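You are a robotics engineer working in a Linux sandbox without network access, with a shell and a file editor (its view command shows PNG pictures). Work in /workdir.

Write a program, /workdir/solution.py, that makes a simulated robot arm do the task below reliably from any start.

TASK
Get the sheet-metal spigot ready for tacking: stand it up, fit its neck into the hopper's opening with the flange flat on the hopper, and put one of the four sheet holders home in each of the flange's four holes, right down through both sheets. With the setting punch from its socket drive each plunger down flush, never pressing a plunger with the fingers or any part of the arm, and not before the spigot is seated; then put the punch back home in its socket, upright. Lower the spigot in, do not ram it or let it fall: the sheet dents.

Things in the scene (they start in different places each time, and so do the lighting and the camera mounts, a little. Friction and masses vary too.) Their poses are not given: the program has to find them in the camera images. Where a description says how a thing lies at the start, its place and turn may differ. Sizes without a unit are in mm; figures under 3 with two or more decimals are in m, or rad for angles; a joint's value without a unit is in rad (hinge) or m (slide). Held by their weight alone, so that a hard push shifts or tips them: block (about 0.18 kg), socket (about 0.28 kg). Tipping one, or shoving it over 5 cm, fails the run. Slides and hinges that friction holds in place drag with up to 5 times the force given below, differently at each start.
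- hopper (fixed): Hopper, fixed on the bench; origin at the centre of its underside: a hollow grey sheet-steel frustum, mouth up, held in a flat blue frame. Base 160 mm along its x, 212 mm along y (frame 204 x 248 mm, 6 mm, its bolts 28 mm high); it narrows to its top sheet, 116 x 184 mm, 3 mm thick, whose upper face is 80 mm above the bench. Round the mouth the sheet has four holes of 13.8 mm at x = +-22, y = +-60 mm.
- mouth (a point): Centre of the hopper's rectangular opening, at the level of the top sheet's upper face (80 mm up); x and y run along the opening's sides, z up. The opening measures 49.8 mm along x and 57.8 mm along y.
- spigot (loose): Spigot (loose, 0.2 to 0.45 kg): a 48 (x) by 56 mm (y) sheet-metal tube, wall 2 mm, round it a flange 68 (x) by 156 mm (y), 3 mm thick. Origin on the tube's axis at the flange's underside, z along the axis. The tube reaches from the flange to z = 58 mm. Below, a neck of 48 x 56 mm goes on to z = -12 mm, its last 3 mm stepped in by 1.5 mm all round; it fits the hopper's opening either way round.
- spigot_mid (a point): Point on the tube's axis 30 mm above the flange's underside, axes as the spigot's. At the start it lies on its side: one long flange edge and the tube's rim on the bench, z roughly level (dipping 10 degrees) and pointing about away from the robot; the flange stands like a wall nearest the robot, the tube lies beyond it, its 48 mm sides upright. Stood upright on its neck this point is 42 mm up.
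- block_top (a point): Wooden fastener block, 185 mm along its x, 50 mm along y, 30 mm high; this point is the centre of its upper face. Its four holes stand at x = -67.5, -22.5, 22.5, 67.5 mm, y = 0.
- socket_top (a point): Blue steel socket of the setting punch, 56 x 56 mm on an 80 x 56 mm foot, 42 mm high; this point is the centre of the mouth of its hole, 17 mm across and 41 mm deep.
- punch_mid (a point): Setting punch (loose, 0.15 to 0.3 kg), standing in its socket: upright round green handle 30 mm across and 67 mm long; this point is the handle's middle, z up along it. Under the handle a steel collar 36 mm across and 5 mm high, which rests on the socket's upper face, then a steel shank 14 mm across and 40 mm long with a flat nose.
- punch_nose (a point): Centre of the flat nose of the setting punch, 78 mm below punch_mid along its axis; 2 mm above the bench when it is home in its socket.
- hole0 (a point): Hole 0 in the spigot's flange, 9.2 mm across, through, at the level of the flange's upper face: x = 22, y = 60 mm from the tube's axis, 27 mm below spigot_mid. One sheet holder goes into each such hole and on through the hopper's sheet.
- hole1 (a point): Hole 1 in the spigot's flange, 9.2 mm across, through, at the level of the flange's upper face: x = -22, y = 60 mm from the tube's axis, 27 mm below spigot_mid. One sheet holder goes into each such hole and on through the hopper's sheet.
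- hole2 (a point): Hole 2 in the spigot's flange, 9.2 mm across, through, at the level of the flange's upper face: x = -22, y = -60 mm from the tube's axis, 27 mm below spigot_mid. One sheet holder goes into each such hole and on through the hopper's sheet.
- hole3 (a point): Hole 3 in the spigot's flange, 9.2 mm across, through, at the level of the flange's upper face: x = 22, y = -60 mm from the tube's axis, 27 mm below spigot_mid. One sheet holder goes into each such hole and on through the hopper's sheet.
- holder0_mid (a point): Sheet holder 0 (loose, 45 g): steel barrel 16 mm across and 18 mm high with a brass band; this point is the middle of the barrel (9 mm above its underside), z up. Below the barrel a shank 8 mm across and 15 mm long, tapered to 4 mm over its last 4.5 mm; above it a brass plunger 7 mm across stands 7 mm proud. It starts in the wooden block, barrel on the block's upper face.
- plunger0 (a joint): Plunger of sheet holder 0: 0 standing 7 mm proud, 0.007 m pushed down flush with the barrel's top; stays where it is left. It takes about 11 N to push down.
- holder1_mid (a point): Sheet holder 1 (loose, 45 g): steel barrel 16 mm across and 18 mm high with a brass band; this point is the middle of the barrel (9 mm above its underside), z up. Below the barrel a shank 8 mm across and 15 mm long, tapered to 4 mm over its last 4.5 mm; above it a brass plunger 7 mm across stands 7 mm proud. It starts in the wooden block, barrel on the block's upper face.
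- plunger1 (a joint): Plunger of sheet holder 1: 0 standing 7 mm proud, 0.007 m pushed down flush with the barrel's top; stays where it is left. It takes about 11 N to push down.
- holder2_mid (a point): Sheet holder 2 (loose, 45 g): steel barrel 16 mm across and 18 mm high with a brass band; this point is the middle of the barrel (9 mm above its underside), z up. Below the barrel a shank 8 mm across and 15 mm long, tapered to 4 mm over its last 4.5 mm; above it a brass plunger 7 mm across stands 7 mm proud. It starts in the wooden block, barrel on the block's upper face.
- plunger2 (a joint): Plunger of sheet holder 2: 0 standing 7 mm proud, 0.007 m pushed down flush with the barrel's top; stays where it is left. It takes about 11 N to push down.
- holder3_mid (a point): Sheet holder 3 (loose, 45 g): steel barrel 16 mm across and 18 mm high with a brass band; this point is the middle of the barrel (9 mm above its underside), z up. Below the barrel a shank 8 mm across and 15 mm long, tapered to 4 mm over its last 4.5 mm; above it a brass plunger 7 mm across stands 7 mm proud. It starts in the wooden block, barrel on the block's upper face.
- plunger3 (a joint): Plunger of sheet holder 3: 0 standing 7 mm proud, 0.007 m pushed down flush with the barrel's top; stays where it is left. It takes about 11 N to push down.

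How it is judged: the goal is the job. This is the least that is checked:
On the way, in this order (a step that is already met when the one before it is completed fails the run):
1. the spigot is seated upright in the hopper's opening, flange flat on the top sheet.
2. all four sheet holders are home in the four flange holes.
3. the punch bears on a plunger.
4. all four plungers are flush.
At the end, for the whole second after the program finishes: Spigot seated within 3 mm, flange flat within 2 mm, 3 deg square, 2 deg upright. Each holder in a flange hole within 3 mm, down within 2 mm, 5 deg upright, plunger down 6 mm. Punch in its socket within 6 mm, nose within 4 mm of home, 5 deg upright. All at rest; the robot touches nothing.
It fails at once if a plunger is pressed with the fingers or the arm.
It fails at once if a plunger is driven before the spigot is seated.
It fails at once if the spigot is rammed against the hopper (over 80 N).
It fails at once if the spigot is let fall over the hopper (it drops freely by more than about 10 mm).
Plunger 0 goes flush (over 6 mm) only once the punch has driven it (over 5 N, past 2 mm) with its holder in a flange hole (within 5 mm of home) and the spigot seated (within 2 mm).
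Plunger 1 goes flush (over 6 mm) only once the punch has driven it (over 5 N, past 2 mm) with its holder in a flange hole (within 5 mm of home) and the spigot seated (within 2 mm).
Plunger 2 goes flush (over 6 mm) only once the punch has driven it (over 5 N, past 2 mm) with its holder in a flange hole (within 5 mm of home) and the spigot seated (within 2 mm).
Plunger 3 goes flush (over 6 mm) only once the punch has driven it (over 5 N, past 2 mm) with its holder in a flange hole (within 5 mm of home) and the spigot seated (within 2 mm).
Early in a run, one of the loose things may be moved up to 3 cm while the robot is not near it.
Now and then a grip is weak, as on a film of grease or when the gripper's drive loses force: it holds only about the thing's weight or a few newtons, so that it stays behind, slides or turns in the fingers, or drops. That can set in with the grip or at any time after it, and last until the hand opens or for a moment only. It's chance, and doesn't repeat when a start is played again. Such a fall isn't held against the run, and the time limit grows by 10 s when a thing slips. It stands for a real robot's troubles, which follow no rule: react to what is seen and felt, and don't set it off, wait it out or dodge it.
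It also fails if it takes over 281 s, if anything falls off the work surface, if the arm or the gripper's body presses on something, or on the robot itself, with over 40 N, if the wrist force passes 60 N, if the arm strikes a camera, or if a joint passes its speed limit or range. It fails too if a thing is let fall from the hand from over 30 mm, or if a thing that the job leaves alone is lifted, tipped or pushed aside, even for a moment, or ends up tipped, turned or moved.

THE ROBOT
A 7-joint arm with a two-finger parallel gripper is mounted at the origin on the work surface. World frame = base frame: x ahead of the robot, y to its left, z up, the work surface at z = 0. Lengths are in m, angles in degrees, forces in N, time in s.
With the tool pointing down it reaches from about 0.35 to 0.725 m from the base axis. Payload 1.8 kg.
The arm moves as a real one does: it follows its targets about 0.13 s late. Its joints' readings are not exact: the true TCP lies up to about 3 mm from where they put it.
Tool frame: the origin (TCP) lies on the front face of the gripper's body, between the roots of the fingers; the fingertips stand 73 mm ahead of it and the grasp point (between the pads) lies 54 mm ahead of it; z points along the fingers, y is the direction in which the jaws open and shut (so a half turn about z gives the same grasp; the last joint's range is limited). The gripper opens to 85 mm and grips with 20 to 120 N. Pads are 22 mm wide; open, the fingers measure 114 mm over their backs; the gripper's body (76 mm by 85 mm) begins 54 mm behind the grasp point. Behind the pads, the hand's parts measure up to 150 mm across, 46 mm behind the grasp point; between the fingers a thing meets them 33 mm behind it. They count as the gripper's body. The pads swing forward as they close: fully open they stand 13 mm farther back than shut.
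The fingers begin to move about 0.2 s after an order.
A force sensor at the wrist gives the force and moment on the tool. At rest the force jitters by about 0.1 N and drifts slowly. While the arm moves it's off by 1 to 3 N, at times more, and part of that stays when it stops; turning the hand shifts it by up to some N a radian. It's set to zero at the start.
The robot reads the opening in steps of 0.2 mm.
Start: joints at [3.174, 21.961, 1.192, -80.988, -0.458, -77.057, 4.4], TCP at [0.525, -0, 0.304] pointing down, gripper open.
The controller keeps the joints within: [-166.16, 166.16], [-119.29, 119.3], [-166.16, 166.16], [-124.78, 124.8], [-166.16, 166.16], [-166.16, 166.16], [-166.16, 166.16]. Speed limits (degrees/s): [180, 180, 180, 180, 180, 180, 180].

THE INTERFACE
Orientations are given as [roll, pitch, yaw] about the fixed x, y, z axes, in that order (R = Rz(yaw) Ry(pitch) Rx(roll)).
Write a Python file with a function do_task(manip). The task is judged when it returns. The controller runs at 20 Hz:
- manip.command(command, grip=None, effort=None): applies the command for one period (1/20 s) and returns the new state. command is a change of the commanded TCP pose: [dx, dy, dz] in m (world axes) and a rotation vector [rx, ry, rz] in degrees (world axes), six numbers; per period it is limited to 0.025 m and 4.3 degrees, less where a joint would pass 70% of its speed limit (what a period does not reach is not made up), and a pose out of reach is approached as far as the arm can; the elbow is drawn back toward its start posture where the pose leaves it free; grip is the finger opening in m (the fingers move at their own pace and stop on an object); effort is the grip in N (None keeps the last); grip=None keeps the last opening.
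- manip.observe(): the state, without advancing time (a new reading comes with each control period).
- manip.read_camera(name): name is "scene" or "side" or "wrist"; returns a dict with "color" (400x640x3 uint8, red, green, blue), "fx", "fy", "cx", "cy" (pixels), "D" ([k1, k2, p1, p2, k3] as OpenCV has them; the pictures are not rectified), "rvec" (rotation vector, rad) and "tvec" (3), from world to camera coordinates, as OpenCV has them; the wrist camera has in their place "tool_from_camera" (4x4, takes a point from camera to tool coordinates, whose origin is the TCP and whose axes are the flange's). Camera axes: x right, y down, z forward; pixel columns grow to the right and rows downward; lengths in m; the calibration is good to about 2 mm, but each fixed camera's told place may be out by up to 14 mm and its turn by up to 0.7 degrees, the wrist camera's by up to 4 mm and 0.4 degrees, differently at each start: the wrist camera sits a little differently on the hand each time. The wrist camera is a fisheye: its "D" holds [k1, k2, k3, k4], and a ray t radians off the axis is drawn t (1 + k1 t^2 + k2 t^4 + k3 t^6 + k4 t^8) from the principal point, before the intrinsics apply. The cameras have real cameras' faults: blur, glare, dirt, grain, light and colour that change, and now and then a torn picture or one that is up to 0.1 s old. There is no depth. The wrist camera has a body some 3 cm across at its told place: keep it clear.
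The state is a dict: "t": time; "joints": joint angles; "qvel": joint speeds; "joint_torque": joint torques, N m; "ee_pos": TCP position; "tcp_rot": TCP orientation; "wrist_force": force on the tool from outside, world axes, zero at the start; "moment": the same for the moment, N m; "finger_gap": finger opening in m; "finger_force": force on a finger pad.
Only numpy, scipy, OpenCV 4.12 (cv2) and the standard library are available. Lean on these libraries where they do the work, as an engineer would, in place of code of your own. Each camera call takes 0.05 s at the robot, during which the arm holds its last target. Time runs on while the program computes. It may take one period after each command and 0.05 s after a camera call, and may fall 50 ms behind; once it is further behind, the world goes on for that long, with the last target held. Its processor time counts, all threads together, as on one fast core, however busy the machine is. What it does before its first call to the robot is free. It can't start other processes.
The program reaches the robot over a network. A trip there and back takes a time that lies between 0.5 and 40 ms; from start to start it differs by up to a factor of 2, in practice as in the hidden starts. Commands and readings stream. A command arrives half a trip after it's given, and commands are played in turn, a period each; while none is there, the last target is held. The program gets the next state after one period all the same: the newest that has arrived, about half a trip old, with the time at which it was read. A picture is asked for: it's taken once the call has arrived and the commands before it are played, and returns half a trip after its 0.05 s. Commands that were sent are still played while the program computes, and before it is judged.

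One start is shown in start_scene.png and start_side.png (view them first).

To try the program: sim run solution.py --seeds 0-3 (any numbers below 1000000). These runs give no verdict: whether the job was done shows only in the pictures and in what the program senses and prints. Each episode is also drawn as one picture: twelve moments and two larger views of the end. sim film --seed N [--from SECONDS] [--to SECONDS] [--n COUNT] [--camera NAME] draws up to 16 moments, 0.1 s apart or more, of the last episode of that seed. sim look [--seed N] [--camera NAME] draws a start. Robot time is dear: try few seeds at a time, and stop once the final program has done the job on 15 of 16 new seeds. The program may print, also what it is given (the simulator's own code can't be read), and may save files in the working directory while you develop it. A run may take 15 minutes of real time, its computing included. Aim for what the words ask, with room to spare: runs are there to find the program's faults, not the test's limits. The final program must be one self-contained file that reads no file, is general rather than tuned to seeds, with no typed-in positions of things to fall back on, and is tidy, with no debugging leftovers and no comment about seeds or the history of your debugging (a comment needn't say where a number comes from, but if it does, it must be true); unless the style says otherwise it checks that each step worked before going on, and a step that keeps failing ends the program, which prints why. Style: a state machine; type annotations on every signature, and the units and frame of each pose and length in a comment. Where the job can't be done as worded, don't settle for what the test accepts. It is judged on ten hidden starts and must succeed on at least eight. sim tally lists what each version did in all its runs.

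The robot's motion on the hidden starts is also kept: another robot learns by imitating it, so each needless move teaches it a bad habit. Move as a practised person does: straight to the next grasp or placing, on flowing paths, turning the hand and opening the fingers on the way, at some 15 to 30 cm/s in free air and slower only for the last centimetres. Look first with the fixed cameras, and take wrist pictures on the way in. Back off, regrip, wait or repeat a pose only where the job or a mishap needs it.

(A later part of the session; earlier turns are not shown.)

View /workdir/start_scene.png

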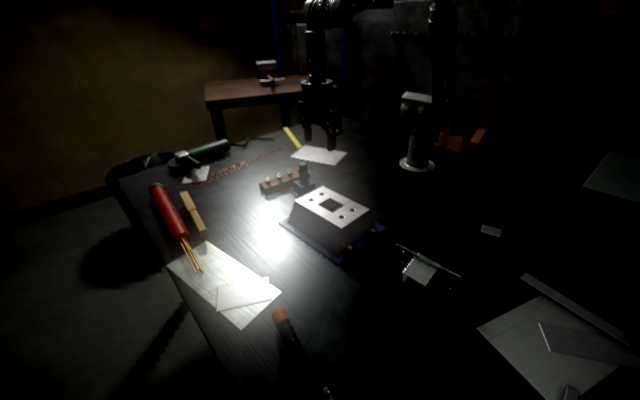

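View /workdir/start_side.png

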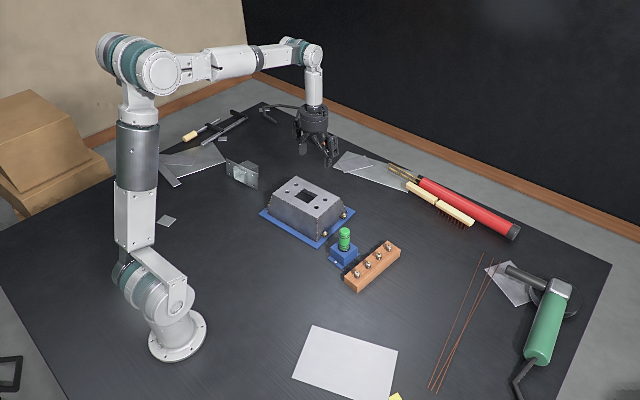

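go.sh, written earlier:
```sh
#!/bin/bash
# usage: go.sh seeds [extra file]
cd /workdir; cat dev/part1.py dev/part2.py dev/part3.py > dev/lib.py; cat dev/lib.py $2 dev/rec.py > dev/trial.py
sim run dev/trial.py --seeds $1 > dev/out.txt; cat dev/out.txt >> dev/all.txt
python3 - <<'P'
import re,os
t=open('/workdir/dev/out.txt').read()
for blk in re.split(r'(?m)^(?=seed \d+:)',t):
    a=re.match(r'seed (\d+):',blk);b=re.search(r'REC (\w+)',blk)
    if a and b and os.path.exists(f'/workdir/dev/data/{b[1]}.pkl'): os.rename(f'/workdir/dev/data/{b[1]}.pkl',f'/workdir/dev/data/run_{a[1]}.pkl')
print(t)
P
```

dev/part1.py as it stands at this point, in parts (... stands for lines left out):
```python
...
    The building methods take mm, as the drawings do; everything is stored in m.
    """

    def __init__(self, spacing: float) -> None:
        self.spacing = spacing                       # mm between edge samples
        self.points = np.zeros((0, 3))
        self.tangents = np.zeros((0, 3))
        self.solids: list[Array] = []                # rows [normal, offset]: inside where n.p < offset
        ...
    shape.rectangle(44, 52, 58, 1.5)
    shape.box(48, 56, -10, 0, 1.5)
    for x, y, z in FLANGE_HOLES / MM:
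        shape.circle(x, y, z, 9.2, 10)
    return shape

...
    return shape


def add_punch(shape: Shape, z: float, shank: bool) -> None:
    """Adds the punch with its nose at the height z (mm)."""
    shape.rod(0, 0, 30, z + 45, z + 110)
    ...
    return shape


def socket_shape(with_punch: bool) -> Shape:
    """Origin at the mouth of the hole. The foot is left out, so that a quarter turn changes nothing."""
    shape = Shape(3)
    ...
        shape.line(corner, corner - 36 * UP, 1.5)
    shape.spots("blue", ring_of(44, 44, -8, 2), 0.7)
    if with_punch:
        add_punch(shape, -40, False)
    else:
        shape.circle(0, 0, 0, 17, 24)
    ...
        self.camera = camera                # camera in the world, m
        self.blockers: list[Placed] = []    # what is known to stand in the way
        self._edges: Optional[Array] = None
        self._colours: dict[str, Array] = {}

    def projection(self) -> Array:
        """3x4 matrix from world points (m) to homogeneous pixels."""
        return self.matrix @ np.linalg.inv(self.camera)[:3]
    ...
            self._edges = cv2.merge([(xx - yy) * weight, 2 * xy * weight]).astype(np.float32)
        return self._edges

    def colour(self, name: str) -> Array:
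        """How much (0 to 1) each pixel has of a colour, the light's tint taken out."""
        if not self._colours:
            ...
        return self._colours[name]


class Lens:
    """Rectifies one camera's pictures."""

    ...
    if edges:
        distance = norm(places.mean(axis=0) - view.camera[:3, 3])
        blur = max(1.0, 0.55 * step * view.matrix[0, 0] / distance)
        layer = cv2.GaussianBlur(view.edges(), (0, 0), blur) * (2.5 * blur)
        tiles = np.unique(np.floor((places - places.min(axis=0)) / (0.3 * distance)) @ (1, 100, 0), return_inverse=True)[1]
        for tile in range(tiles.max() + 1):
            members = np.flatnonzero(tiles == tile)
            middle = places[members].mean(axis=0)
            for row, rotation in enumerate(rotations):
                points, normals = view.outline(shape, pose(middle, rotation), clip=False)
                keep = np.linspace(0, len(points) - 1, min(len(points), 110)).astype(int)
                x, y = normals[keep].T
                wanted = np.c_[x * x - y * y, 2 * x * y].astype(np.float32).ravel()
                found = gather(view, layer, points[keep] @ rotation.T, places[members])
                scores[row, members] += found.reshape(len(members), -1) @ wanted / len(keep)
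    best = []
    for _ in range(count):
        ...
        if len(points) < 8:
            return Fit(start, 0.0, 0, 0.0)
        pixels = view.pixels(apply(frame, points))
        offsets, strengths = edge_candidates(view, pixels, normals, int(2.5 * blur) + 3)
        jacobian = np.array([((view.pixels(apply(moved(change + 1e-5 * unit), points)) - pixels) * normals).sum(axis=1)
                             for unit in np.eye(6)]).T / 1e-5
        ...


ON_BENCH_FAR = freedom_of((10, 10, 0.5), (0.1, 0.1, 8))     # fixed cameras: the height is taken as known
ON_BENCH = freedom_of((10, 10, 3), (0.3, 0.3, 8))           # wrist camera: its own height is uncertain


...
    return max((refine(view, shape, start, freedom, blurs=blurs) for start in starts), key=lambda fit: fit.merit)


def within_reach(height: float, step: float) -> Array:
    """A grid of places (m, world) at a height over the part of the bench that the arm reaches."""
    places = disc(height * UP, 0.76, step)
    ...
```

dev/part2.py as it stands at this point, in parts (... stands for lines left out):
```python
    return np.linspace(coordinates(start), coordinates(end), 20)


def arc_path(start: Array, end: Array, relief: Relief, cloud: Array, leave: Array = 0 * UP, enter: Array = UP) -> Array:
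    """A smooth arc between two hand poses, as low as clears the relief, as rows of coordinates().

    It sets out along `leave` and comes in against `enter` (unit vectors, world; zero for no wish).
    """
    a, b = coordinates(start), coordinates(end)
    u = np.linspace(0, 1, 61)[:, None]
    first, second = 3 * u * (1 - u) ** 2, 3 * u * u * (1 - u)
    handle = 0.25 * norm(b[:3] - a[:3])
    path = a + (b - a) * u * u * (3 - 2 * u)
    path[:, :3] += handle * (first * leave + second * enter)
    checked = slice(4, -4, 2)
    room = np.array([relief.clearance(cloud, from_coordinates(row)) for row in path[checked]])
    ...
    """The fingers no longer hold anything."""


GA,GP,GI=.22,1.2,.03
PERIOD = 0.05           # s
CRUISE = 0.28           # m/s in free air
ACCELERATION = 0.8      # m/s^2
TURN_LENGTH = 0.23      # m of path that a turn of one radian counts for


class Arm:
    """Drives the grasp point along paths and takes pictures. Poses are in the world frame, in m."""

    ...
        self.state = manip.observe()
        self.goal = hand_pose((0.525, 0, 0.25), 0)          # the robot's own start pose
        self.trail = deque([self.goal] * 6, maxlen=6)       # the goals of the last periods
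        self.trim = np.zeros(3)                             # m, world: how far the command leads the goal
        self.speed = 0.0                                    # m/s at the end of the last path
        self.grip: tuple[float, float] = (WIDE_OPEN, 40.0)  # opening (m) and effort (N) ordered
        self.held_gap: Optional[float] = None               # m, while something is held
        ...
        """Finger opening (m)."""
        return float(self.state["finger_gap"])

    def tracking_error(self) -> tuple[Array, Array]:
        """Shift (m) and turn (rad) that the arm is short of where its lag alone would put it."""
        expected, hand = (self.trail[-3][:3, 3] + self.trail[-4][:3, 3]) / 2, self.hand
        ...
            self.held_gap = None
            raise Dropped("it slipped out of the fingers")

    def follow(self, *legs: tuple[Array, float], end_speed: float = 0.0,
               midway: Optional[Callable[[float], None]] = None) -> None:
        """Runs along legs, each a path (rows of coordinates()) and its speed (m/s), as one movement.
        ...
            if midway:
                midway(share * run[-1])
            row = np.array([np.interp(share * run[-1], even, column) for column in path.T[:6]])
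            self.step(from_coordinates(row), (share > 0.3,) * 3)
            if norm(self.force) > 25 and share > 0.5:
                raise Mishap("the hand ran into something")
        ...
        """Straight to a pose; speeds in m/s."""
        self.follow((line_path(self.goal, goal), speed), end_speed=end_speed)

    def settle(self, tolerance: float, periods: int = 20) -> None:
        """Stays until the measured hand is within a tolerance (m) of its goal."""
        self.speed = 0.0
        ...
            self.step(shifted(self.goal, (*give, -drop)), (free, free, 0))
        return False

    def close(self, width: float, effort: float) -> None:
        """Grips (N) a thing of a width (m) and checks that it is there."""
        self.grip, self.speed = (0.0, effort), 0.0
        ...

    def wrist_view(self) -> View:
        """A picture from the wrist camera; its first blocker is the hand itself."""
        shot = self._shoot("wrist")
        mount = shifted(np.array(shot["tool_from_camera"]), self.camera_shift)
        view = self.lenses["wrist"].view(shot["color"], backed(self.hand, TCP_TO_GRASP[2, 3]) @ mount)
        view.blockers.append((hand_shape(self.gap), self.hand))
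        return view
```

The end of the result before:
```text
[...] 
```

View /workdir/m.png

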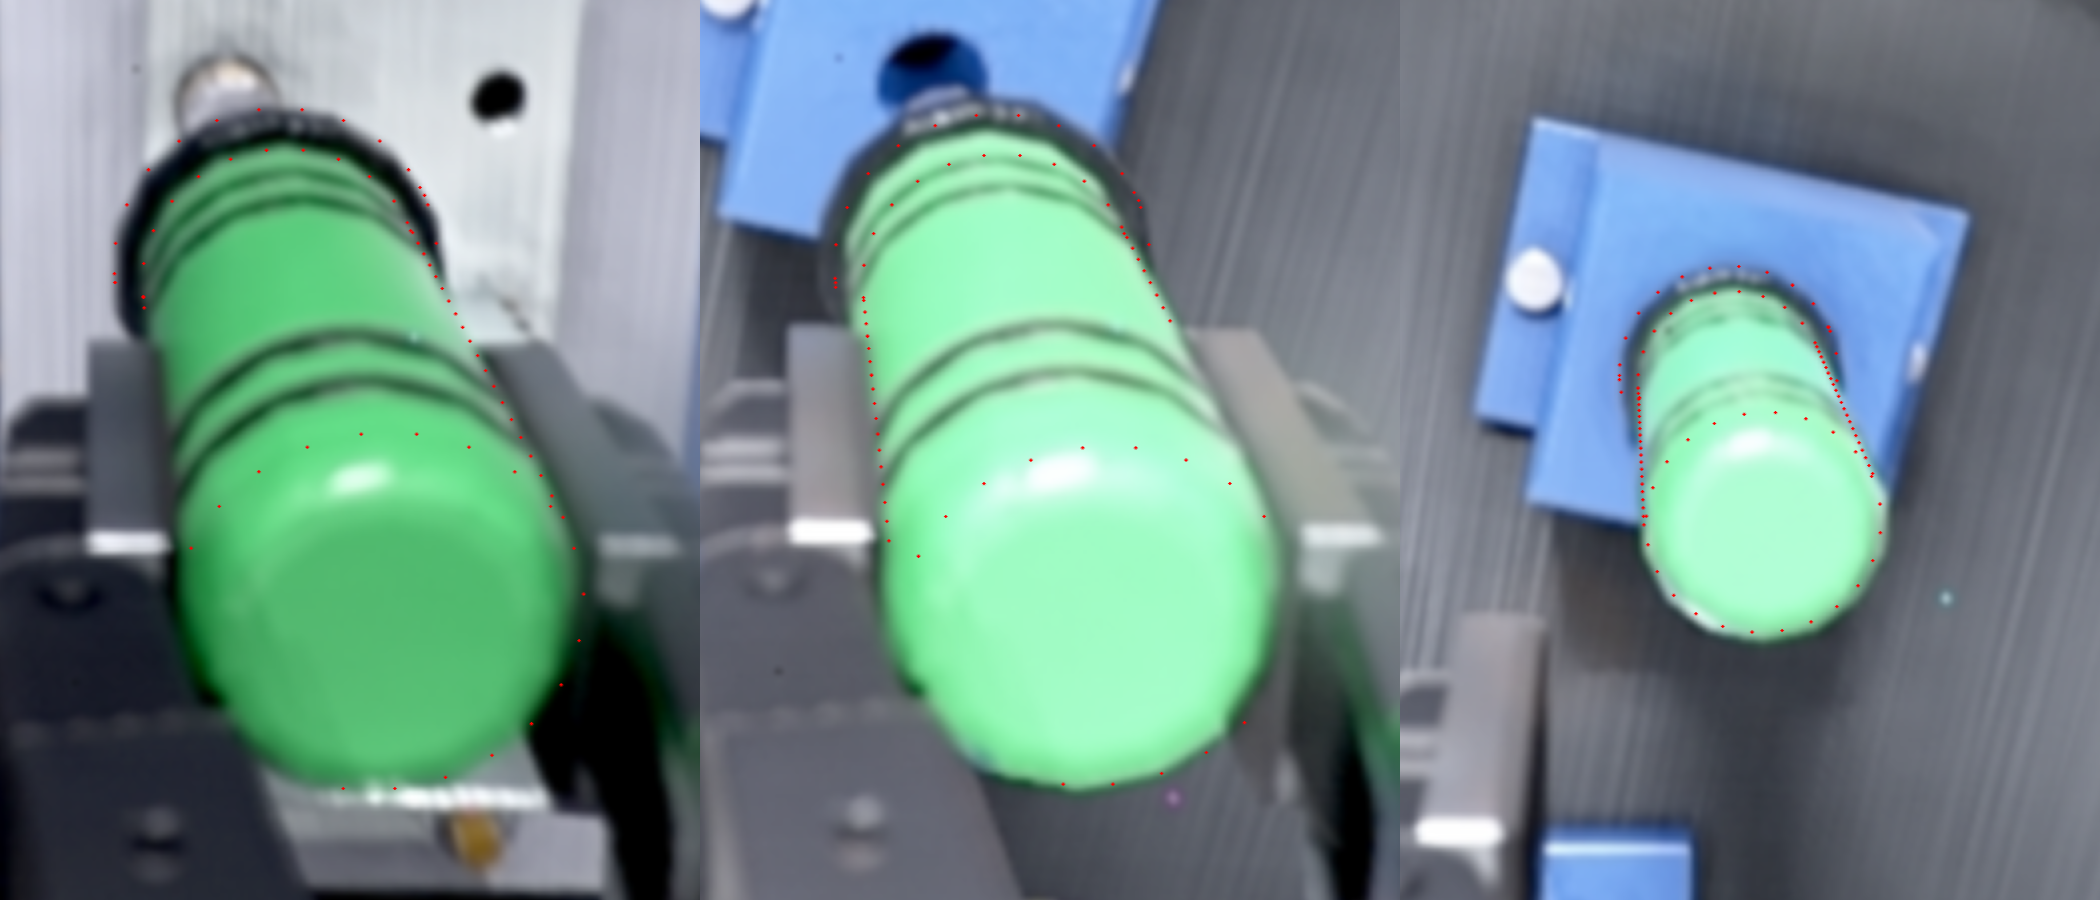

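```bash
cd /workdir; python3 - <<'E'
s=open('dev/part1.py').read()
def rep(a,b,cnt=1):
    global s
    assert s.count(a)>=1,a
    s=s.replace(a,b)
rep("shape.circle(x, y, z, 9.2, 10)","shape.circle(x, y, z, 9.2, 16)")
a=s.index('def add_punch');b=s.index('def socket_shape')
s=s[:a]+'''def add_punch(shape: Shape, z: float) -> None:
    """Adds the punch's handle and collar, for a nose at the height z (mm)."""
    shape.rod(0, 0, 29.6, z + 45, z + 108.5)
    shape.circle(0, 0, z + 108.5, 29.6, 24)
    shape.circle(0, 0, z + 45, 29.6, 24)
    shape.rod(0, 0, 35.6, z + 40, z + 45)
    shape.circle(0, 0, z + 40, 35.6, 24)
    shape.spots("green", [(0, 0, z + h) for h in (65, 80, 95, 108)], 1.0)
    shape.spots("green", ring_of(80, 80, z + 90, 2), -1.0)


def punch_shape() -> Shape:
    """Origin at the nose."""
    shape = Shape(3)
    add_punch(shape, 0)
    shape.rod(0, 0, 14, 0, 40)
    shape.circle(0, 0, 0, 14, 16)
    return shape


def handle_shape() -> Shape:
    """The green part of the punch alone, up to where its top rounds off. Origin at the nose."""
    shape = Shape(3, "green")
    shape.rod(0, 0, 29.6, 45, 108.5)
    shape.circle(0, 0, 108.5, 29.6, 36)
    shape.circle(0, 0, 45, 29.6, 36)
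    shape.spots("green", [(0, 0, h) for h in (55, 70, 85, 100, 108)], 1.0)
    return shape


def brass_shape() -> Shape:
    """The brass of a holder alone: plunger and band. Origin at the barrel's underside."""
    shape = Shape(1.2, "brass")
    shape.rod(0, 0, 7, 18, 25)
    shape.circle(0, 0, 25, 7, 16)
    shape.circle(0, 0, 18, 7, 16)
    shape.rod(0, 0, 16, 0, 17.5)
    shape.rods.pop()
    shape.circle(0, 0, 17, 16, 20)
    shape.circle(0, 0, 13, 16, 20)
    shape.spots("brass", [(0, 0, 20), (0, 0, 24), (2, 0, 22), (-2, 0, 22), (0, 2, 22), (0, -2, 22)], 1.0)
    return shape


'''+s[b:]
rep("add_punch(shape, -40, False)","add_punch(shape, -40)")
rep('''    def __init__(self, spacing: float) -> None:
        self.spacing = spacing                       # mm between edge samples
''','''    def __init__(self, spacing: float, colour: Optional[str] = None) -> None:
        self.spacing = spacing                       # mm between edge samples
        self.colour = colour                         # if given, the edges are those of this colour alone
''')
rep('"wood"','"brass"')
a=s.index('    def colour(self');b=s.index('class Lens')
s=s[:a]+'''    def excess(self, colour: str) -> Array:
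        """By how many grey levels each pixel leans toward a colour, the light's tint taken out."""
        sample = self.image[::6, ::6][self.valid[::6, ::6]] + 4
        tint = np.median(sample / sample.mean(axis=1, keepdims=True), axis=0)
        red, green, blue = (channel / float(part) for channel, part in zip(cv2.split(self.image), tint))
        if colour == "blue":
            return np.minimum(blue - red, 3 * (blue - green))
        if colour == "green":
            return 1.5 * (green - np.maximum(red, blue))
        return np.minimum(red - blue, 4 * (green - blue))       # brass, and wood with it

    def colour(self, colour: str) -> Array:
        """How much (0 to 1) each pixel has of a colour."""
        if colour not in self._colours:
            level = cv2.transform(self.image, np.full((1, 3), 1 / 3, np.float32)) + 12
            share = cv2.GaussianBlur(self.excess(colour), (0, 0), 1.0) / cv2.GaussianBlur(level, (0, 0), 1.0)
            self._colours[colour] = np.clip((share - 0.08) / 0.25, 0, 1) * self.valid
        return self._colours[colour]

    def only(self, colour: Optional[str]) -> View:
        """The view with nothing in it but the outlines of one colour; for None, the view itself."""
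        if colour is None:
            return self
        if colour not in self._filtered:
            layer = np.maximum(self.excess(colour), 0)
            if colour == "green":       # paints over the dark rings round the handle
                layer = cv2.morphologyEx(layer, cv2.MORPH_CLOSE, cv2.getStructuringElement(cv2.MORPH_ELLIPSE, (9, 9)))
            self._filtered[colour] = View(cv2.merge([layer] * 3), self.valid, self.matrix, self.camera)
        return self._filtered[colour]


'''+s[b:]
rep("        self._colours: dict[str, Array] = {}\n","        self._colours: dict[str, Array] = {}\n        self._filtered: dict[str, View] = {}\n")
rep("edge_candidates(view, pixels, normals, int","edge_candidates(view.only(shape.colour), pixels, normals, int")
rep("cv2.GaussianBlur(view.edges(), (0, 0), blur)","cv2.GaussianBlur(view.only(shape.colour).edges(), (0, 0), blur)")
rep('''                points, normals = view.outline(shape, pose(middle, rotation), clip=False)
                keep =''','''                points, normals = view.outline(shape, pose(middle, rotation), clip=tiles.max() == 0)
                if len(points) == 0:
                    continue
                keep =''')
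rep("@ wanted / len(keep)","@ wanted / max(len(keep), 25)")
rep("(0.3 * distance)","(0.5 * distance if view.blockers else 0.3 * distance)")
a=s.index('ON_BENCH = ');b=s.index('def within_reach')
s=s[:a]+'''ON_BENCH = freedom_of((10, 10, 5), (0.3, 0.3, 8))           # wrist camera: its own height is uncertain


def locate(view: View, shape: Shape, guess: Array, radius: float, swing: float, freedom: Array = ON_BENCH) -> Fit:
    """Finds a shape within a radius (m) and a swing about the vertical (rad) of a guessed pose (world)."""
    pixel = norm(guess[:3, 3] - view.camera[:3, 3]) / view.matrix[0, 0]      # m per px
    step = max(1.5 * pixel, 3 * MM)
    yaws = np.linspace(-swing, swing, 1 + 2 * int(np.ceil(swing / (3 * DEG))))
    starts = search(view, shape, [about_z(yaw) @ guess[:3, :3] for yaw in yaws], disc(guess[:3, 3], radius, step), step, 2)
    blurs = (6.0, 3.5, 2.0, 1.0) if step > 3 * pixel else (1.5, 1.0)
    return max((refine(view, shape, start, freedom, blurs=blurs) for start in starts + [guess]), key=lambda fit: fit.merit)


'''+s[b:]
open('dev/part1.py','w').write(s)

s=open('dev/part2.py').read()
a=s.index('    def tracking_error');b=s.index('    def follow(')
s=s[:a]+'''    def step(self, goal: Array, catch_up: bool = False) -> None:
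        """One period toward a goal.

        The controller drops what it cannot reach in a period; `catch_up` wins that back, in free air only.
        """
        old, new = backed(self.goal, TCP_TO_GRASP[2, 3]), backed(goal, TCP_TO_GRASP[2, 3])
        shift, twist = new[:3, 3] - old[:3, 3], turn_vector(new[:3, :3] @ old[:3, :3].T)
        if catch_up:
            expected, hand = self.trail[-3], self.hand
            offset, skew = expected[:3, 3] - hand[:3, 3], turn_vector(expected[:3, :3] @ hand[:3, :3].T)
            moved = norm(goal[:3, 3] - self.trail[0][:3, 3])
            turned = norm(turn_vector(goal[:3, :3] @ self.trail[0][:3, :3].T))
            shift += 0.1 * beyond(offset, 8 * MM + 0.25 * moved + 0.03 * turned)
            twist += 0.1 * beyond(skew, 1.5 * DEG + 0.25 * turned)
        self._send(shift, twist)
        self.goal = goal
        self.trail.append(goal)
        if self.held_gap is not None and self.gap < self.held_gap - 6 * MM:
            self.held_gap = None
            raise Dropped("it slipped out of the fingers")

    def _send(self, shift: Array, twist: Array) -> None:
        """Changes the commanded TCP pose by a shift (m) and a rotation vector (rad), world axes."""
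        self.state = self.manip.command(np.r_[shift, twist / DEG].tolist(), grip=self.grip[0], effort=self.grip[1])

'''+s[b:]
rep("(share > 0.3,) * 3","share > 0.3")
rep("        self.trim = np.zeros(3)                             # m, world: how far the command leads the goal\n","")
rep("GA,GP,GI=.22,1.2,.03\n","")
rep('''class Arm:''','''def beyond(values: Array, band: float) -> Array:
    """What is left of each value outside a dead band about zero."""
    return values - np.clip(values, -band, band)


class Arm:''')
a=s.index('    def settle(');b=s.index('    def close(')
s=s[:a]+'''    def settle(self, tolerance: float) -> None:
        """Lets the hand come within a tolerance (m, sideways) of its goal; what stays for good is commanded anew."""
        for index in range(45):
            offset = self.goal[:3, 3] - self.hand[:3, 3]
            if norm(offset[:2]) < tolerance and abs(offset[2]) < 4 * MM:
                return
            self.speed = 0.0
            if index == 28:
                twist = turn_vector(self.goal[:3, :3] @ self.hand[:3, :3].T)
                self._send(offset - np.cross(twist, self.hand[:3, :3] @ TCP_TO_GRASP[:3, 3]), twist)
            self.step(self.goal)

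    def lower(self, touch: float, floor: float, force: float, speed: float, aim: float) -> bool:
        """Goes straight down (m/s) until a force (N) is felt; False if the hand gets to the floor instead.

        Touch and floor are heights (m) of the grasp point. Just above the touch height the hand makes sure
        that it is within `aim` (m) of its line; below it, it gives way to side forces.
        """
        rest, aimed = self.force, False
        self.speed = 0.0
        while self.hand[2, 3] > floor and self.goal[2, 3] > floor - 12 * MM:
            if not aimed and self.goal[2, 3] < touch + 1.5 * MM:
                aimed = True
                if norm((self.goal - self.hand)[:2, 3]) > aim:
                    self.settle(aim)
            if self.hand[2, 3] > touch + 2 * MM:
                rest += 0.3 * (self.force - rest)
            felt = self.force - rest
            if felt[2] > force:
                return True
            give = 0.05 * MM * beyond(felt[:2], 1.5) * (self.hand[2, 3] < touch)
            self.step(shifted(self.goal, (*give, -speed * PERIOD * (1.0 if felt[2] < 2 else 0.5))))
        return False

'''+s[b:]
rep('''        shot = self._shoot("wrist")
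''','''        before = self.hand
        shot = self._shoot("wrist")
        hand = from_coordinates((coordinates(before) + coordinates(self.hand)) / 2)
''')
rep("backed(self.hand, TCP_TO_GRASP[2, 3]) @ mount)","backed(hand, TCP_TO_GRASP[2, 3]) @ mount)")
rep("(hand_shape(self.gap), self.hand))","(hand_shape(self.gap), hand))")
rep('''    path[:, :3] += handle''','''    early = np.minimum(1, yaw_haste * u[:, 0])
    path[:, 3] = a[3] + (b[3] - a[3]) * early * early * (3 - 2 * early)
    path[:, :3] += handle''')
rep("leave: Array = 0 * UP, enter: Array = UP) -> Array:","leave: Array, enter: Array,\n             yaw_haste: float = 1.15) -> Array:")
rep('''(unit vectors, world; zero for no wish).
''','''(unit vectors, world; zero for no wish).
    The yaw is turned `yaw_haste` times as fast as the rest, and is so finished early.
''')
open('dev/part2.py','w').write(s)
E
cat > dev/part3.py <<'E'


# ---------------------------------------------------------------- the job

HOPPER, SPIGOT = hopper_shape(), spigot_shape()
HOLDER, HOLDER_AT_HOME, BRASS = holder_shape(True), holder_shape(False), brass_shape()
PUNCH, HANDLE = punch_shape(), handle_shape()
SOCKET, SOCKET_WITH_PUNCH = socket_shape(False), socket_shape(True)

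MOUTH_Z, BLOCK_Z, SOCKET_Z = 80 * MM, 30 * MM, 42 * MM      # m above the bench
NECK, HOLDER_SHANK, PUNCH_SHANK = 12 * MM, 15 * MM, 40 * MM  # m, lengths that go into a hole
BARREL, PLUNGER = 18 * MM, 7 * MM                           # m, heights
NEAR_SPEED, LOOK_SPEED = 0.09, 0.04                         # m/s: last centimetres; while a picture is taken


def level(frame: Array, z: float) -> Array:
    """An upright pose with the place and yaw of a world pose, at a height (m)."""
    return pose((frame[0, 3], frame[1, 3], z), about_z(heading(frame)))


def lean(frame: Array) -> float:
    """Angle (rad) between a pose's z axis and the vertical."""
    return float(np.arccos(np.clip(frame[2, 2], -1, 1)))


def hand_of(view: View) -> Array:
    """Pose of the grasp point (m, world) when a wrist picture was taken."""
    return view.blockers[0][1]


def show(name: str, fit: Fit, ref: Array) -> None:
    print("   ", name, ((fit.frame - ref)[:3, 3] / MM).round(1), (turn_vector(fit.frame[:3, :3] @ ref[:3, :3].T) / DEG).round(1), "m%.2f n%d p%.2f" % (fit.match, fit.count, fit.paint))


class State(Enum):
    SURVEY = auto()
    PICK_SPIGOT = auto()
    STAND_SPIGOT = auto()
    REGRASP_SPIGOT = auto()
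    SEAT_SPIGOT = auto()
    PICK_HOLDER = auto()
    SET_HOLDER = auto()
    PICK_PUNCH = auto()
    DRIVE_PLUNGER = auto()
    STOW_PUNCH = auto()
    WITHDRAW = auto()
    DONE = auto()


class Job:
    """The state machine. Each state is a method of the same name that returns the next state."""

    def __init__(self, manip: Any) -> None:
        self.arm = Arm(manip)
        # poses in the world frame (m), of the frames that the shapes are drawn in
        self.hopper = self.spigot = self.block = self.socket = pose()
        self.hopper_from_afar = pose()              # as the fixed camera saw it
        self.camera = "side"                        # the fixed camera in use
        self.load: Optional[Shape] = None           # what the hand holds
        self.held = pose()                          # its pose in the grasp frame, m
        self.rise = 0.0                             # m to go straight up before the hand is free to leave
        self.in_block = [0, 1, 2, 3]                # holes of the block that still have their holder
        self.to_fill = [2, 3, 1, 0]                 # holes of the flange that have none yet
        self.to_drive = [3, 2, 1, 0]                # holes whose plunger still stands proud
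        self.punch_home = True

    def run(self) -> None:
        state = State.SURVEY
        while state is not State.DONE:
            print("%.1f" % self.arm.state["t"], state.name)
            state = getattr(self, state.name.lower())()

    # ------------------------------------------------------------ moving and looking

    def relief(self, without: Optional[Shape] = None) -> Relief:
        """What stands on the bench now, the load and one more shape left out."""
        things = [(HOPPER, self.hopper), (SPIGOT, self.spigot), (block_shape(self.in_block), self.block),
                  (SOCKET_WITH_PUNCH if self.punch_home else SOCKET, self.socket)]
        things += [(HOLDER_AT_HOME, self.hole(index)) for index in range(4) if index not in self.to_fill]
        return Relief([thing for thing in things if thing[0] is not self.load and thing[0] is not without])

    def cloud(self, gap: Optional[float] = None) -> Array:
        """Points (m, grasp frame) on the hand at an opening (m) and on its load."""
        points = hand_cloud(self.arm.gap if gap is None else gap)
        return points if self.load is None else np.vstack([points, apply(self.held, cloud_of(self.load))])

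    def hole(self, index: int) -> Array:
        """Pose (m, world) of a hole in the flange's upper face."""
        return self.spigot @ pose(FLANGE_HOLES[index])

    def placing(self, frame: Array, height: float = 0.0) -> Array:
        """The hand's pose that holds the load a height (m) above a world pose."""
        return shifted(frame, height * UP) @ np.linalg.inv(self.held)

    def travel(self, goal: Array, enter: Array = UP, gap: Optional[float] = None, run_in: float = 22 * MM,
               yaw_haste: float = 1.15) -> None:
        """One flowing move to a hand pose (world): up and clear, over whatever is in the way, then in against
        `enter` (unit vector, world), slowly for the last `run_in` (m). The fingers go to a gap (m) on the way."""
        arm, rise = self.arm, self.rise
        clear, near = shifted(arm.goal, rise * UP), shifted(goal, run_in * enter)
        cloud = self.cloud(max(arm.grip[0], gap or 0, arm.gap))

        def set_fingers(distance: float) -> None:
            if gap is not None and distance >= 2 * rise:
                arm.open(gap)

        self.rise = 0.0
        arc = arc_path(clear, near, self.relief(), cloud, UP * (rise > 0), enter, yaw_haste)
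        arm.follow((line_path(arm.goal, clear), 0.15), (arc, CRUISE), (line_path(near, goal), NEAR_SPEED),
                   end_speed=LOOK_SPEED, midway=set_fingers)

    def reach(self, grasp: Array, straight: float) -> None:
        """From the looking pose to a grasp (world), along the fingers for the last `straight` (m)."""
        arm, near = self.arm, backed(grasp, straight)
        curve = arc_path(arm.goal, near, Relief([]), np.zeros((1, 3)), grasp[:3, 2], -grasp[:3, 2])
        arm.follow((curve, 0.18), (line_path(near, grasp), 0.12))

    def take(self, shape: Shape, frame: Array, width: float, effort: float) -> None:
        """Closes (N) on a width (m) of a thing at a world pose; the fingers centre it between them."""
        self.arm.close(width, effort)
        self.load, self.held = shape, np.linalg.inv(self.arm.hand) @ frame
        self.held[1, 3] = 0.0

    def release(self, gap: float, rise: float) -> None:
        """Opens to a gap (m) and lets go; the hand is free to leave after a rise (m)."""
        self.arm.open(gap, self.arm.gap + 6 * MM)
        self.load, self.rise = None, rise

    def sight(self, name: str, shape: Shape, guess: Array, radius: float, swing: float, least: float,
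              view: Optional[View] = None) -> Array:
        """World pose of a thing within a radius (m) and swing (rad) of a guess, from the wrist camera."""
        for attempt in range(3):
            if view is None or attempt:
                view = self.arm.wrist_view()
            if self.load is not None:
                view.blockers.append((self.load, hand_of(view) @ self.held))
            fit = locate(view, shape, guess, radius, swing)
            show(name, fit, guess)
            if fit.merit >= least:
                return fit.frame
            self.arm.settle(1 * MM)
        raise Mishap(f"the {name} is not where it was expected")

    def check_load(self, view: View, shape: Shape, freedom: Array) -> Fit:
        hand = hand_of(view)
        fit = refine(view, shape, hand @ self.held, freedom, hand[:3, :3], (6, 3.5, 2, 1))
        show("load", fit, hand @ self.held)
        return fit

    def insert(self, frame: Array, depth: float, force: float, speed: float, aim: float, pitch: float,
               is_home: Callable[[], bool]) -> None:
        """Lowers the load into a hole until it rests at a world pose; its leading end goes in by a depth (m).

        If it lands on the rim, it is lifted a little and tried again round about, a pitch (m) apart.
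        """
        arm = self.arm
        tries = [(0, 0), (1, 0), (-1, 0), (0, 1), (0, -1), (1, 1), (-1, -1), (1, -1), (-1, 1), (2, 0), (-2, 0)]
        for index, (x, y) in enumerate(tries):
            home = self.placing(frame)
            home = shifted(home, about_z(heading(home)) @ (x * pitch, y * pitch, 0))
            if index:
                arm.move(pose((*arm.goal[:2, 3], home[2, 3] + depth + 3 * MM), arm.goal[:3, :3]), NEAR_SPEED)
            arm.move(shifted(home, (depth + (3 if index else 5) * MM) * UP), 0.06, speed)
            felt = arm.lower(home[2, 3] + depth + 1 * MM, home[2, 3] - 5 * MM, force, speed, aim)
            print("    insert", index, felt, (arm.hand - home)[:3, 3] / MM)
            if is_home():
                return
        raise Mishap("it does not go into its hole")

    # ------------------------------------------------------------ states

    def survey(self) -> State:
        """Finds everything with a fixed camera and ties that camera to the arm by way of the hopper."""
        view = self.arm.fixed_view(self.camera)
        hopper = find_by_colour(view, HOPPER, MOUTH_Z, np.pi, 14 * MM)
        block = find_by_colour(view, block_shape(self.in_block), BLOCK_Z, np.pi, 12 * MM)
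        socket = find_by_colour(view, SOCKET_WITH_PUNCH, SOCKET_Z, np.pi / 2, 10 * MM)
        places = within_reach(SPIGOT_LYING[2, 3], 6 * MM)
        for fit, radius in ((hopper, 0.16), (block, 0.11), (socket, 0.09)):
            places = places[np.linalg.norm(places[:, :2] - fit.frame[:2, 3], axis=1) > radius]
        rotations = [about_z(yaw) @ SPIGOT_LYING[:3, :3] for yaw in np.arange(-60, 71, 8) * DEG]
        spigot = max((refine(view, SPIGOT, start, ON_BENCH_FAR, blurs=(1.5, 1.0))
                      for start in search(view, SPIGOT, rotations, places, 6 * MM, 6)), key=lambda fit: fit.merit)
        for name, fit, least in (("hopper", hopper, 0.65), ("block", block, 0.5), ("socket", socket, 0.7),
                                 ("spigot", spigot, 0.55)):
            show(name, fit, pose())
            if fit.merit < least:
                raise Mishap(f"the {name} is not seen by the {self.camera} camera")
        self.hopper = self.hopper_from_afar = hopper.frame
        close = locate(self.arm.wrist_view(), HOPPER, hopper.frame, 35 * MM, 3 * DEG)
        show("hopper", close, self.hopper)
        if close.match > 0.6 and close.count > 30:
            self.hopper = level(close.frame, MOUTH_Z)
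        self.spigot, self.block, self.socket = (shifted(fit.frame, self.camera_error()) for fit in (spigot, block, socket))
        self.block = level(self.block, BLOCK_Z)
        return State.PICK_SPIGOT

    def camera_error(self) -> Array:
        """What to add (m, world) to a place seen by the fixed camera."""
        return (self.hopper - self.hopper_from_afar)[:3, 3] * (1, 1, 0)

    def pick_spigot(self) -> State:
        """Takes the lying spigot by its tube, the hand leaning over the rim so that it can turn it upright."""
        def grasp() -> Array:
            return hand_pose(apply(self.spigot, np.array([-7, 0, 32]) * MM), heading(self.spigot), 30 * DEG)

        self.travel(backed(grasp(), 90 * MM), -grasp()[:3, 2], WIDE_OPEN)
        seen = self.sight("spigot", SPIGOT, self.spigot, 45 * MM, 12 * DEG, 0.35)
        self.spigot = level(seen, 0) @ SPIGOT_LYING
        print("    clear", self.relief(SPIGOT).clearance(self.cloud(), grasp()))
        self.reach(grasp(), 45 * MM)
        self.take(SPIGOT, self.spigot, 56 * MM, 90)
        self.rise = 5 * MM
        return State.STAND_SPIGOT

    def stand_spigot(self) -> State:
        """Stands the spigot on its neck where it lay. The hand ends up nearly level, a pose that the arm cannot
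        take at the hopper; pointing it across the arm keeps the wrist out of its singular posture."""
        arm = self.arm
        place = arm.goal[:3, 3]
        stand = pose((place[0], place[1], NECK), about_z(np.arctan2(place[1], place[0]) - 85 * DEG))
        away = (stand - self.hopper)[:3, 3] * (1, 1, 0)
        relief, footprint = self.relief(), ring_of(150, 200, 0, 12) * MM
        while relief.clearance(footprint, stand) < 10 * MM:
            stand = shifted(stand, 5 * MM * away / norm(away))
        self.travel(self.placing(stand, 12 * MM), run_in=15 * MM, yaw_haste=1.5)
        self.check_load(arm.wrist_view(), SPIGOT, freedom_of((4, 3, 4), (0.5, 5, 0.5)))
        print("    joints", arm.state["joints"].round(), (arm.hand - arm.goal)[:3, 3] / MM)
        height = self.placing(stand)[2, 3]
        felt = arm.lower(height + 4 * MM, height - 12 * MM, 3.5, 0.03, 10 * MM)
        print("    stood", felt, (arm.hand @ self.held)[:3, 3] / MM)
        self.spigot = level(arm.hand @ self.held, NECK)
        self.release(WIDE_OPEN, 0.0)
        return State.REGRASP_SPIGOT

    def regrasp_spigot(self) -> State:
        """Swings the open hand upright round the tube and grips it from above."""
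        arm = self.arm
        grasp = hand_pose(self.spigot[:3, 3] + 36 * MM * UP, heading(self.spigot))
        path = line_path(arm.goal, grasp)
        outward = -from_coordinates(path[len(path) // 2])[:3, 2]
        path[:, :3] += np.outer(np.sin(np.linspace(0, np.pi, len(path))), 12 * MM * outward)
        arm.follow((path, CRUISE))
        arm.settle(3 * MM)
        self.spigot = level(self.sight("spigot", SPIGOT, self.spigot, 10 * MM, 3 * DEG, 0.35), NECK)
        self.take(SPIGOT, self.spigot, 56 * MM, 90)
        view = arm.wrist_view()
        seen = np.linalg.inv(hand_of(view)) @ self.check_load(view, SPIGOT, freedom_of((4, 4, 4), (0.4, 0.5, 0.5))).frame
        # The tube is now known to be midway between the fingers and on the bench: this places the wrist camera.
        arm.camera_shift += (0, -apply(seen, 20 * MM * UP)[1], self.held[2, 3] - seen[2, 3])
        print("    camera", arm.camera_shift / MM)
        self.held = pose((seen[0, 3], 0, self.held[2, 3]), DOWN)
        self.rise = 10 * MM
        return State.SEAT_SPIGOT

    def seat_spigot(self) -> State:
        """Carries the upright spigot to the hopper and lowers its neck into the mouth."""
        arm = self.arm
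        self.travel(self.placing(self.hopper, 45 * MM))
        view = arm.wrist_view()
        self.check_load(view, SPIGOT, freedom_of((4, 3, 4), (0.5, 5, 0.5)))
        self.hopper = level(self.sight("hopper", HOPPER, self.hopper, 30 * MM, 3 * DEG, 0.55, view), MOUTH_Z)
        arm.move(self.placing(self.hopper, 24 * MM), 0.06, 0.015)
        self.hopper = level(self.sight("hopper", HOPPER, self.hopper, 4 * MM, 0, 0.55), MOUTH_Z)

        def is_seated() -> bool:
            fit = self.check_load(arm.wrist_view(), SPIGOT, freedom_of((4, 3, 4), (0.5, 5, 0.5)))
            return (arm.hand @ self.held)[2, 3] < MOUTH_Z + 4.5 * MM

        self.insert(self.hopper, NECK, 7, 0.02, 0.6 * MM, 1.2 * MM, is_seated)
        self.spigot = level(arm.hand @ self.held, MOUTH_Z)
        arm.open(0.076)
        view = arm.fixed_view(self.camera)
        self.release(0.076, 40 * MM)
        block, socket = (locate(view, shape, shifted(frame, -self.camera_error()), 45 * MM, 15 * DEG, ON_BENCH_FAR)
                         for shape, frame in ((block_shape(self.in_block), self.block), (SOCKET_WITH_PUNCH, self.socket)))
        show("block", block, shifted(self.block, -self.camera_error())); show("socket", socket, shifted(self.socket, -self.camera_error()))
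        if block.merit > 0.5:
            self.block = level(shifted(block.frame, self.camera_error()), BLOCK_Z)
        if socket.merit > 0.7:
            self.socket = level(shifted(socket.frame, self.camera_error()), SOCKET_Z)
        return State.PICK_HOLDER

    def working_yaw(self) -> float:
        """Yaw (rad) of the hand that puts the fingers beside the tube, not toward it."""
        return heading(self.hopper) - np.pi / 2

    def clear_grasp(self, point: Array, gap: float, relief: Relief) -> Array:
        """The upright hand at a point (m, world) with an opening (m), turned no more than needed to stay clear."""
        cloud = hand_cloud(gap)
        grasps = [hand_pose(point, self.working_yaw() + extra * DEG) for extra in (0, 15, -15, 30, -30, 45, -45, 60, 75, 90)]
        return max(grasps, key=lambda grasp: min(relief.clearance(cloud, grasp), 5 * MM))

    def pick_holder(self) -> State:
        """Takes the next holder from the block by its barrel."""
        arm, slot, gap = self.arm, self.in_block[0], 32 * MM
        others = Relief([(HOPPER, self.hopper), (SOCKET_WITH_PUNCH, self.socket)], 12 * MM)

        def holder() -> Array:
            return self.block @ pose(BLOCK_HOLES[slot])

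        grasp = self.clear_grasp(holder()[:3, 3] + 23 * MM * UP, gap, others)
        self.travel(backed(grasp, 52 * MM), gap=gap)
        self.block = level(self.sight("block", block_shape(self.in_block), self.block, 45 * MM, 12 * DEG, 0.45), BLOCK_Z)
        grasp = pose(holder()[:3, 3] + 23 * MM * UP, grasp[:3, :3])
        print("    clear", others.clearance(self.cloud(), grasp), (heading(grasp) - self.working_yaw()) / DEG)
        self.reach(grasp, 25 * MM)
        arm.settle(1.5 * MM)
        self.take(HOLDER, level(holder(), BLOCK_Z), 16 * MM, 50)
        self.held[:3, :3] = DOWN
        self.check_load(arm.wrist_view(), BRASS, freedom_of((3, 1, 0.5), (0.1, 0.1, 0.1)))
        self.in_block.remove(slot)
        self.rise = HOLDER_SHANK + 3 * MM
        return State.SET_HOLDER

    def set_holder(self) -> State:
        """Puts the holder home in the next hole of the flange."""
        arm, index = self.arm, self.to_fill[0]

        def hole() -> Array:
            return pose(self.hole(index)[:3, 3], about_z(self.working_yaw()))

        self.travel(self.placing(hole(), 32 * MM))
        view = arm.wrist_view()
        self.check_load(view, BRASS, freedom_of((3, 1, 0.5), (0.1, 0.1, 0.1)))
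        self.spigot = level(self.sight("spigot", SPIGOT, self.spigot, 7 * MM, 0, 0.3, view), MOUTH_Z)

        def is_home() -> bool:
            self.check_load(arm.wrist_view(), BRASS, freedom_of((3, 1, 0.5), (0.1, 0.1, 0.1)))
            return (arm.hand @ self.held)[2, 3] < hole()[2, 3] + 4 * MM

        self.insert(hole(), HOLDER_SHANK, 6, 0.03, 1.2 * MM, 2.5 * MM, is_home)
        self.release(30 * MM, 26 * MM)
        show("home", refine(arm.wrist_view(), BRASS, hole(), freedom_of((1, 1, 4), (0.1, 0.1, 0.1)), blurs=(4, 2, 1)), hole())
        self.to_fill.remove(index)
        return State.PICK_HOLDER if self.to_fill else State.PICK_PUNCH

    def pick_punch(self) -> State:
        """Takes the punch by the upper part of its handle."""
        arm, gap = self.arm, 52 * MM
        others = Relief([(HOPPER, self.hopper), (SPIGOT, self.spigot), (block_shape([]), self.block)], 12 * MM)
        grasp = self.clear_grasp(self.socket[:3, 3] + 46 * MM * UP, gap, others)
        self.travel(backed(grasp, 72 * MM), gap=gap)
        self.socket = level(self.sight("socket", SOCKET_WITH_PUNCH, self.socket, 45 * MM, 12 * DEG, 0.5), SOCKET_Z)
        self.reach(pose(self.socket[:3, 3] + 46 * MM * UP, grasp[:3, :3]), 48 * MM)
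        arm.settle(1.2 * MM)
        self.take(PUNCH, shifted(self.socket, -PUNCH_SHANK * UP), 30 * MM, 120)
        self.held[:3, :3] = DOWN
        view = arm.wrist_view()
        fit = self.check_load(view, HANDLE, freedom_of((3, 1, 1), (0.2, 0.3, 0.1)))
        self.held[0, 3] = (np.linalg.inv(hand_of(view)) @ fit.frame)[0, 3]
        self.punch_home, self.rise = False, PUNCH_SHANK + 4 * MM
        return State.DRIVE_PLUNGER

    def drive_plunger(self) -> State:
        """Pushes the next plunger down with the punch's nose until the nose rests on the barrel."""
        arm, index = self.arm, self.to_drive[0]
        flush = pose(self.hole(index)[:3, 3] + BARREL * UP, about_z(self.working_yaw()))
        self.travel(self.placing(flush, PLUNGER + 8 * MM), run_in=8 * MM)
        self.check_load(arm.wrist_view(), HANDLE, freedom_of((3, 1, 2), (0.2, 3, 0.1)))
        z0 = self.placing(flush)[2, 3]
        rest = arm.force
        trace = []
        for i in range(120):
            zz = arm.hand[2, 3] - z0
            if zz > 11 * MM:
                rest += 0.4 * (arm.force - rest)
            felt = arm.force - rest
            trace.append((zz, felt[2]))
            drive = max([f for z, f in trace if z > zz + 1.0 * MM] + [0])
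            if felt[2] > 52 or zz < -4 * MM or (zz < 3 * MM and felt[2] > drive + 12):
                break
            give = 0.05 * MM * beyond(felt[:2], 1.5)
            arm.step(shifted(arm.goal, (*give, -(0.02 if felt[2] < 35 else 0.008) * PERIOD)))
        print("    pressed", " ".join("%.1f:%.0f" % (z / MM, f) for z, f in trace[5:]), felt)
        self.rise = arm.hand[2, 3] - arm.goal[2, 3] + 5 * MM
        self.to_drive.remove(index)
        return State.DRIVE_PLUNGER if self.to_drive else State.STOW_PUNCH

    def stow_punch(self) -> State:
        """Puts the punch back into its socket."""
        arm = self.arm

        def home() -> Array:
            return pose(self.socket[:3, 3] - PUNCH_SHANK * UP, about_z(self.working_yaw()))

        self.travel(self.placing(home(), PUNCH_SHANK + 24 * MM))
        view = arm.wrist_view()
        self.check_load(view, HANDLE, freedom_of((3, 1, 2), (0.2, 3, 0.1)))
        self.socket = level(self.sight("socket", SOCKET, self.socket, 7 * MM, 3 * DEG, 0.4, view), SOCKET_Z)

        def is_home() -> bool:
            return (arm.hand @ self.held)[2, 3] < home()[2, 3] + 4 * MM

        self.insert(home(), PUNCH_SHANK, 5, 0.04, 0.8 * MM, 2 * MM, is_home)
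        self.release(52 * MM, 50 * MM)
        self.punch_home = True
        return State.WITHDRAW

    def withdraw(self) -> State:
        """Lifts the open hand clear of the punch."""
        self.arm.move(shifted(self.arm.goal, (self.rise + 15 * MM) * UP))
        return State.DONE


def do_task(manip: Any) -> None:
    Job(manip).run()
E
dev/go.sh 8-9
```

```text
seed 8: ran (20.6 s, 0.88 s of it while the program computed)
  peaks (forces smoothed over 0.04 s; joint_speed as a share of its limit): {'wrist_N': 13.28, 'joint_speed': 0.5}
  printed:
    0.0 SURVEY
        hopper [551.7   1.4  80. ] [-0.   0.   9.9] m0.95 n226 p0.77
        block [ 458.4 -374.4   30. ] [  0.   -0.  -17.2] m0.55 n339 p1.00
        socket [ 488.  -244.4   42. ] [-0.   0.  -3.9] m0.65 n182 p1.44
        spigot [438.6 266.3  34. ] [ -6.5 100.2   5.4] m0.79 n216 p0.00
        hopper [ 6.1 19.5 -0.9] [-0.   0.1  0. ] m0.95 n203 p0.96
    0.6 PICK_SPIGOT
        spigot [12.9  6.2 -2.2] [-0.2  0.2  0.4] m0.64 n271 p0.00
        clear 0.02378838715470743
    4.1 STAND_SPIGOT
        load [ 0.1 -0.2  1.5] [-0.3 -0.  -0. ] m0.58 n135 p0.00
        joints [ 79.  71. -35. -80. -32. -69. 132.] [-0.97 -1.42  4.06]
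        stood True [490.04 296.33   8.87]
    7.7 REGRASP_SPIGOT
        spigot [ 3.1  0.6 -0.9] [0.3 0.3 0.5] m0.64 n227 p0.00
        load [-0.2  0.  -1.3] [ 0.3  0.4 -0.3] m0.72 n213 p0.00
        camera [ 0.   -0.05 -1.26]
    10.1 SEAT_SPIGOT
        load [-0.1 -0.1  0.3] [-0.3  0.4 -0.2] m0.59 n211 p0.00
        hopper [-0.2 -0.9  0.2] [-0.1  0.2  0. ] m0.93 n72 p0.53
        hopper [0.2 0.8 0.7] [-0.   0.2  0. ] m0.88 n66 p0.37
        insert 0 True [0.52 0.26 0.06]
        load [-0.4 -0.1 -0.2] [-0.2  0.2 -0.1] m0.61 n210 p0.00
        block [ 0.2 -0.1 -0. ] [ 0. -0.  0.] m0.53 n339 p0.83
        socket [0.2 0.  0. ] [-0.   0.  -0.9] m0.64 n182 p1.36
    14.9 PICK_HOLDER
        block [-0.6 -2.8 -0.9] [ 0.1  0.1 -0. ] m0.58 n320 p1.00
        clear 0.034637225397147156 180.0
    Traceback (most recent call last):
      File "/workdir/dev/trial.py", line 1316, in do_task
        try: _do(_Proxy(m))
             ~~~^^^^^^^^^^^
      File "/workdir/dev/trial.py", line 1287, in do_task
        Job(manip).run()
        ~~~~~~~~~~~~~~^^
      File "/workdir/dev/trial.py", line 951, in run
        state = getattr(self, state.name.lower())()
      File "/workdir/dev/trial.py", line 1189, in pick_holder
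        self.take(HOLDER, level(holder(), BLOCK_Z), 16 * MM, 50)
        ~~~~~~~~~^^^^^^^^^^^^^^^^^^^^^^^^^^^^^^^^^^^^^^^^^^^^^^^
      File "/workdir/dev/trial.py", line 1000, in take
        self.arm.close(width, effort)
        ~~~~~~~~~~~~~~^^^^^^^^^^^^^^^
      File "/workdir/dev/trial.py", line 847, in close
        raise Mishap(f"the fingers closed to {self.gap / MM:.0f} mm instead of {width / MM:.0f} mm")
    program.Mishap: the fingers closed to 13 mm instead of 16 mm
    
    REC r8f7ebd
seed 9: ran (6.2 s, 0.6 s of it while the program computed)
  peaks (forces smoothed over 0.04 s; joint_speed as a share of its limit): {'wrist_N': 40.27, 'joint_speed': 0.73}
  printed:
    0.0 SURVEY
        hopper [626.5  57.2  79.9] [-0.   0.   9.9] m0.89 n226 p0.81
        block [ 412.8 -299.6   30. ] [ 0.   0.  -3.7] m0.55 n337 p1.00
        socket [ 527.3 -149.1   42. ] [  0.    0.  -79.3] m0.64 n184 p1.52
        spigot [478.4 406.8  34. ] [ -1.1 100.3   0.9] m0.73 n210 p0.00
        hopper [ 19.3 -11.   -0.1] [ 0.  -0.  -0.2] m0.97 n124 p0.62
    0.6 PICK_SPIGOT
        spigot [14.5  8.1 -3.5] [ 0.1  0.1 -0.3] m0.60 n289 p0.00
        clear 0.02378838715470743
    Traceback (most recent call last):
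      File "/workdir/dev/trial.py", line 1316, in do_task
        try: _do(_Proxy(m))
             ~~~^^^^^^^^^^^
      File "/workdir/dev/trial.py", line 1287, in do_task
        Job(manip).run()
        ~~~~~~~~~~~~~~^^
      File "/workdir/dev/trial.py", line 951, in run
        state = getattr(self, state.name.lower())()
      File "/workdir/dev/trial.py", line 1092, in pick_spigot
        self.take(SPIGOT, self.spigot, 56 * MM, 90)
        ~~~~~~~~~^^^^^^^^^^^^^^^^^^^^^^^^^^^^^^^^^^
      File "/workdir/dev/trial.py", line 1000, in take
        self.arm.close(width, effort)
        ~~~~~~~~~~~~~~^^^^^^^^^^^^^^^
      File "/workdir/dev/trial.py", line 847, in close
        raise Mishap(f"the fingers closed to {self.gap / MM:.0f} mm instead of {width / MM:.0f} mm")
    program.Mishap: the fingers closed to 1 mm instead of 56 mm
    
    REC r3c378c
seed 8 drawn, picture: /workdir/pics/film_26_8.png
seed 9 drawn, picture: /workdir/pics/film_26_9.png
2 run
```

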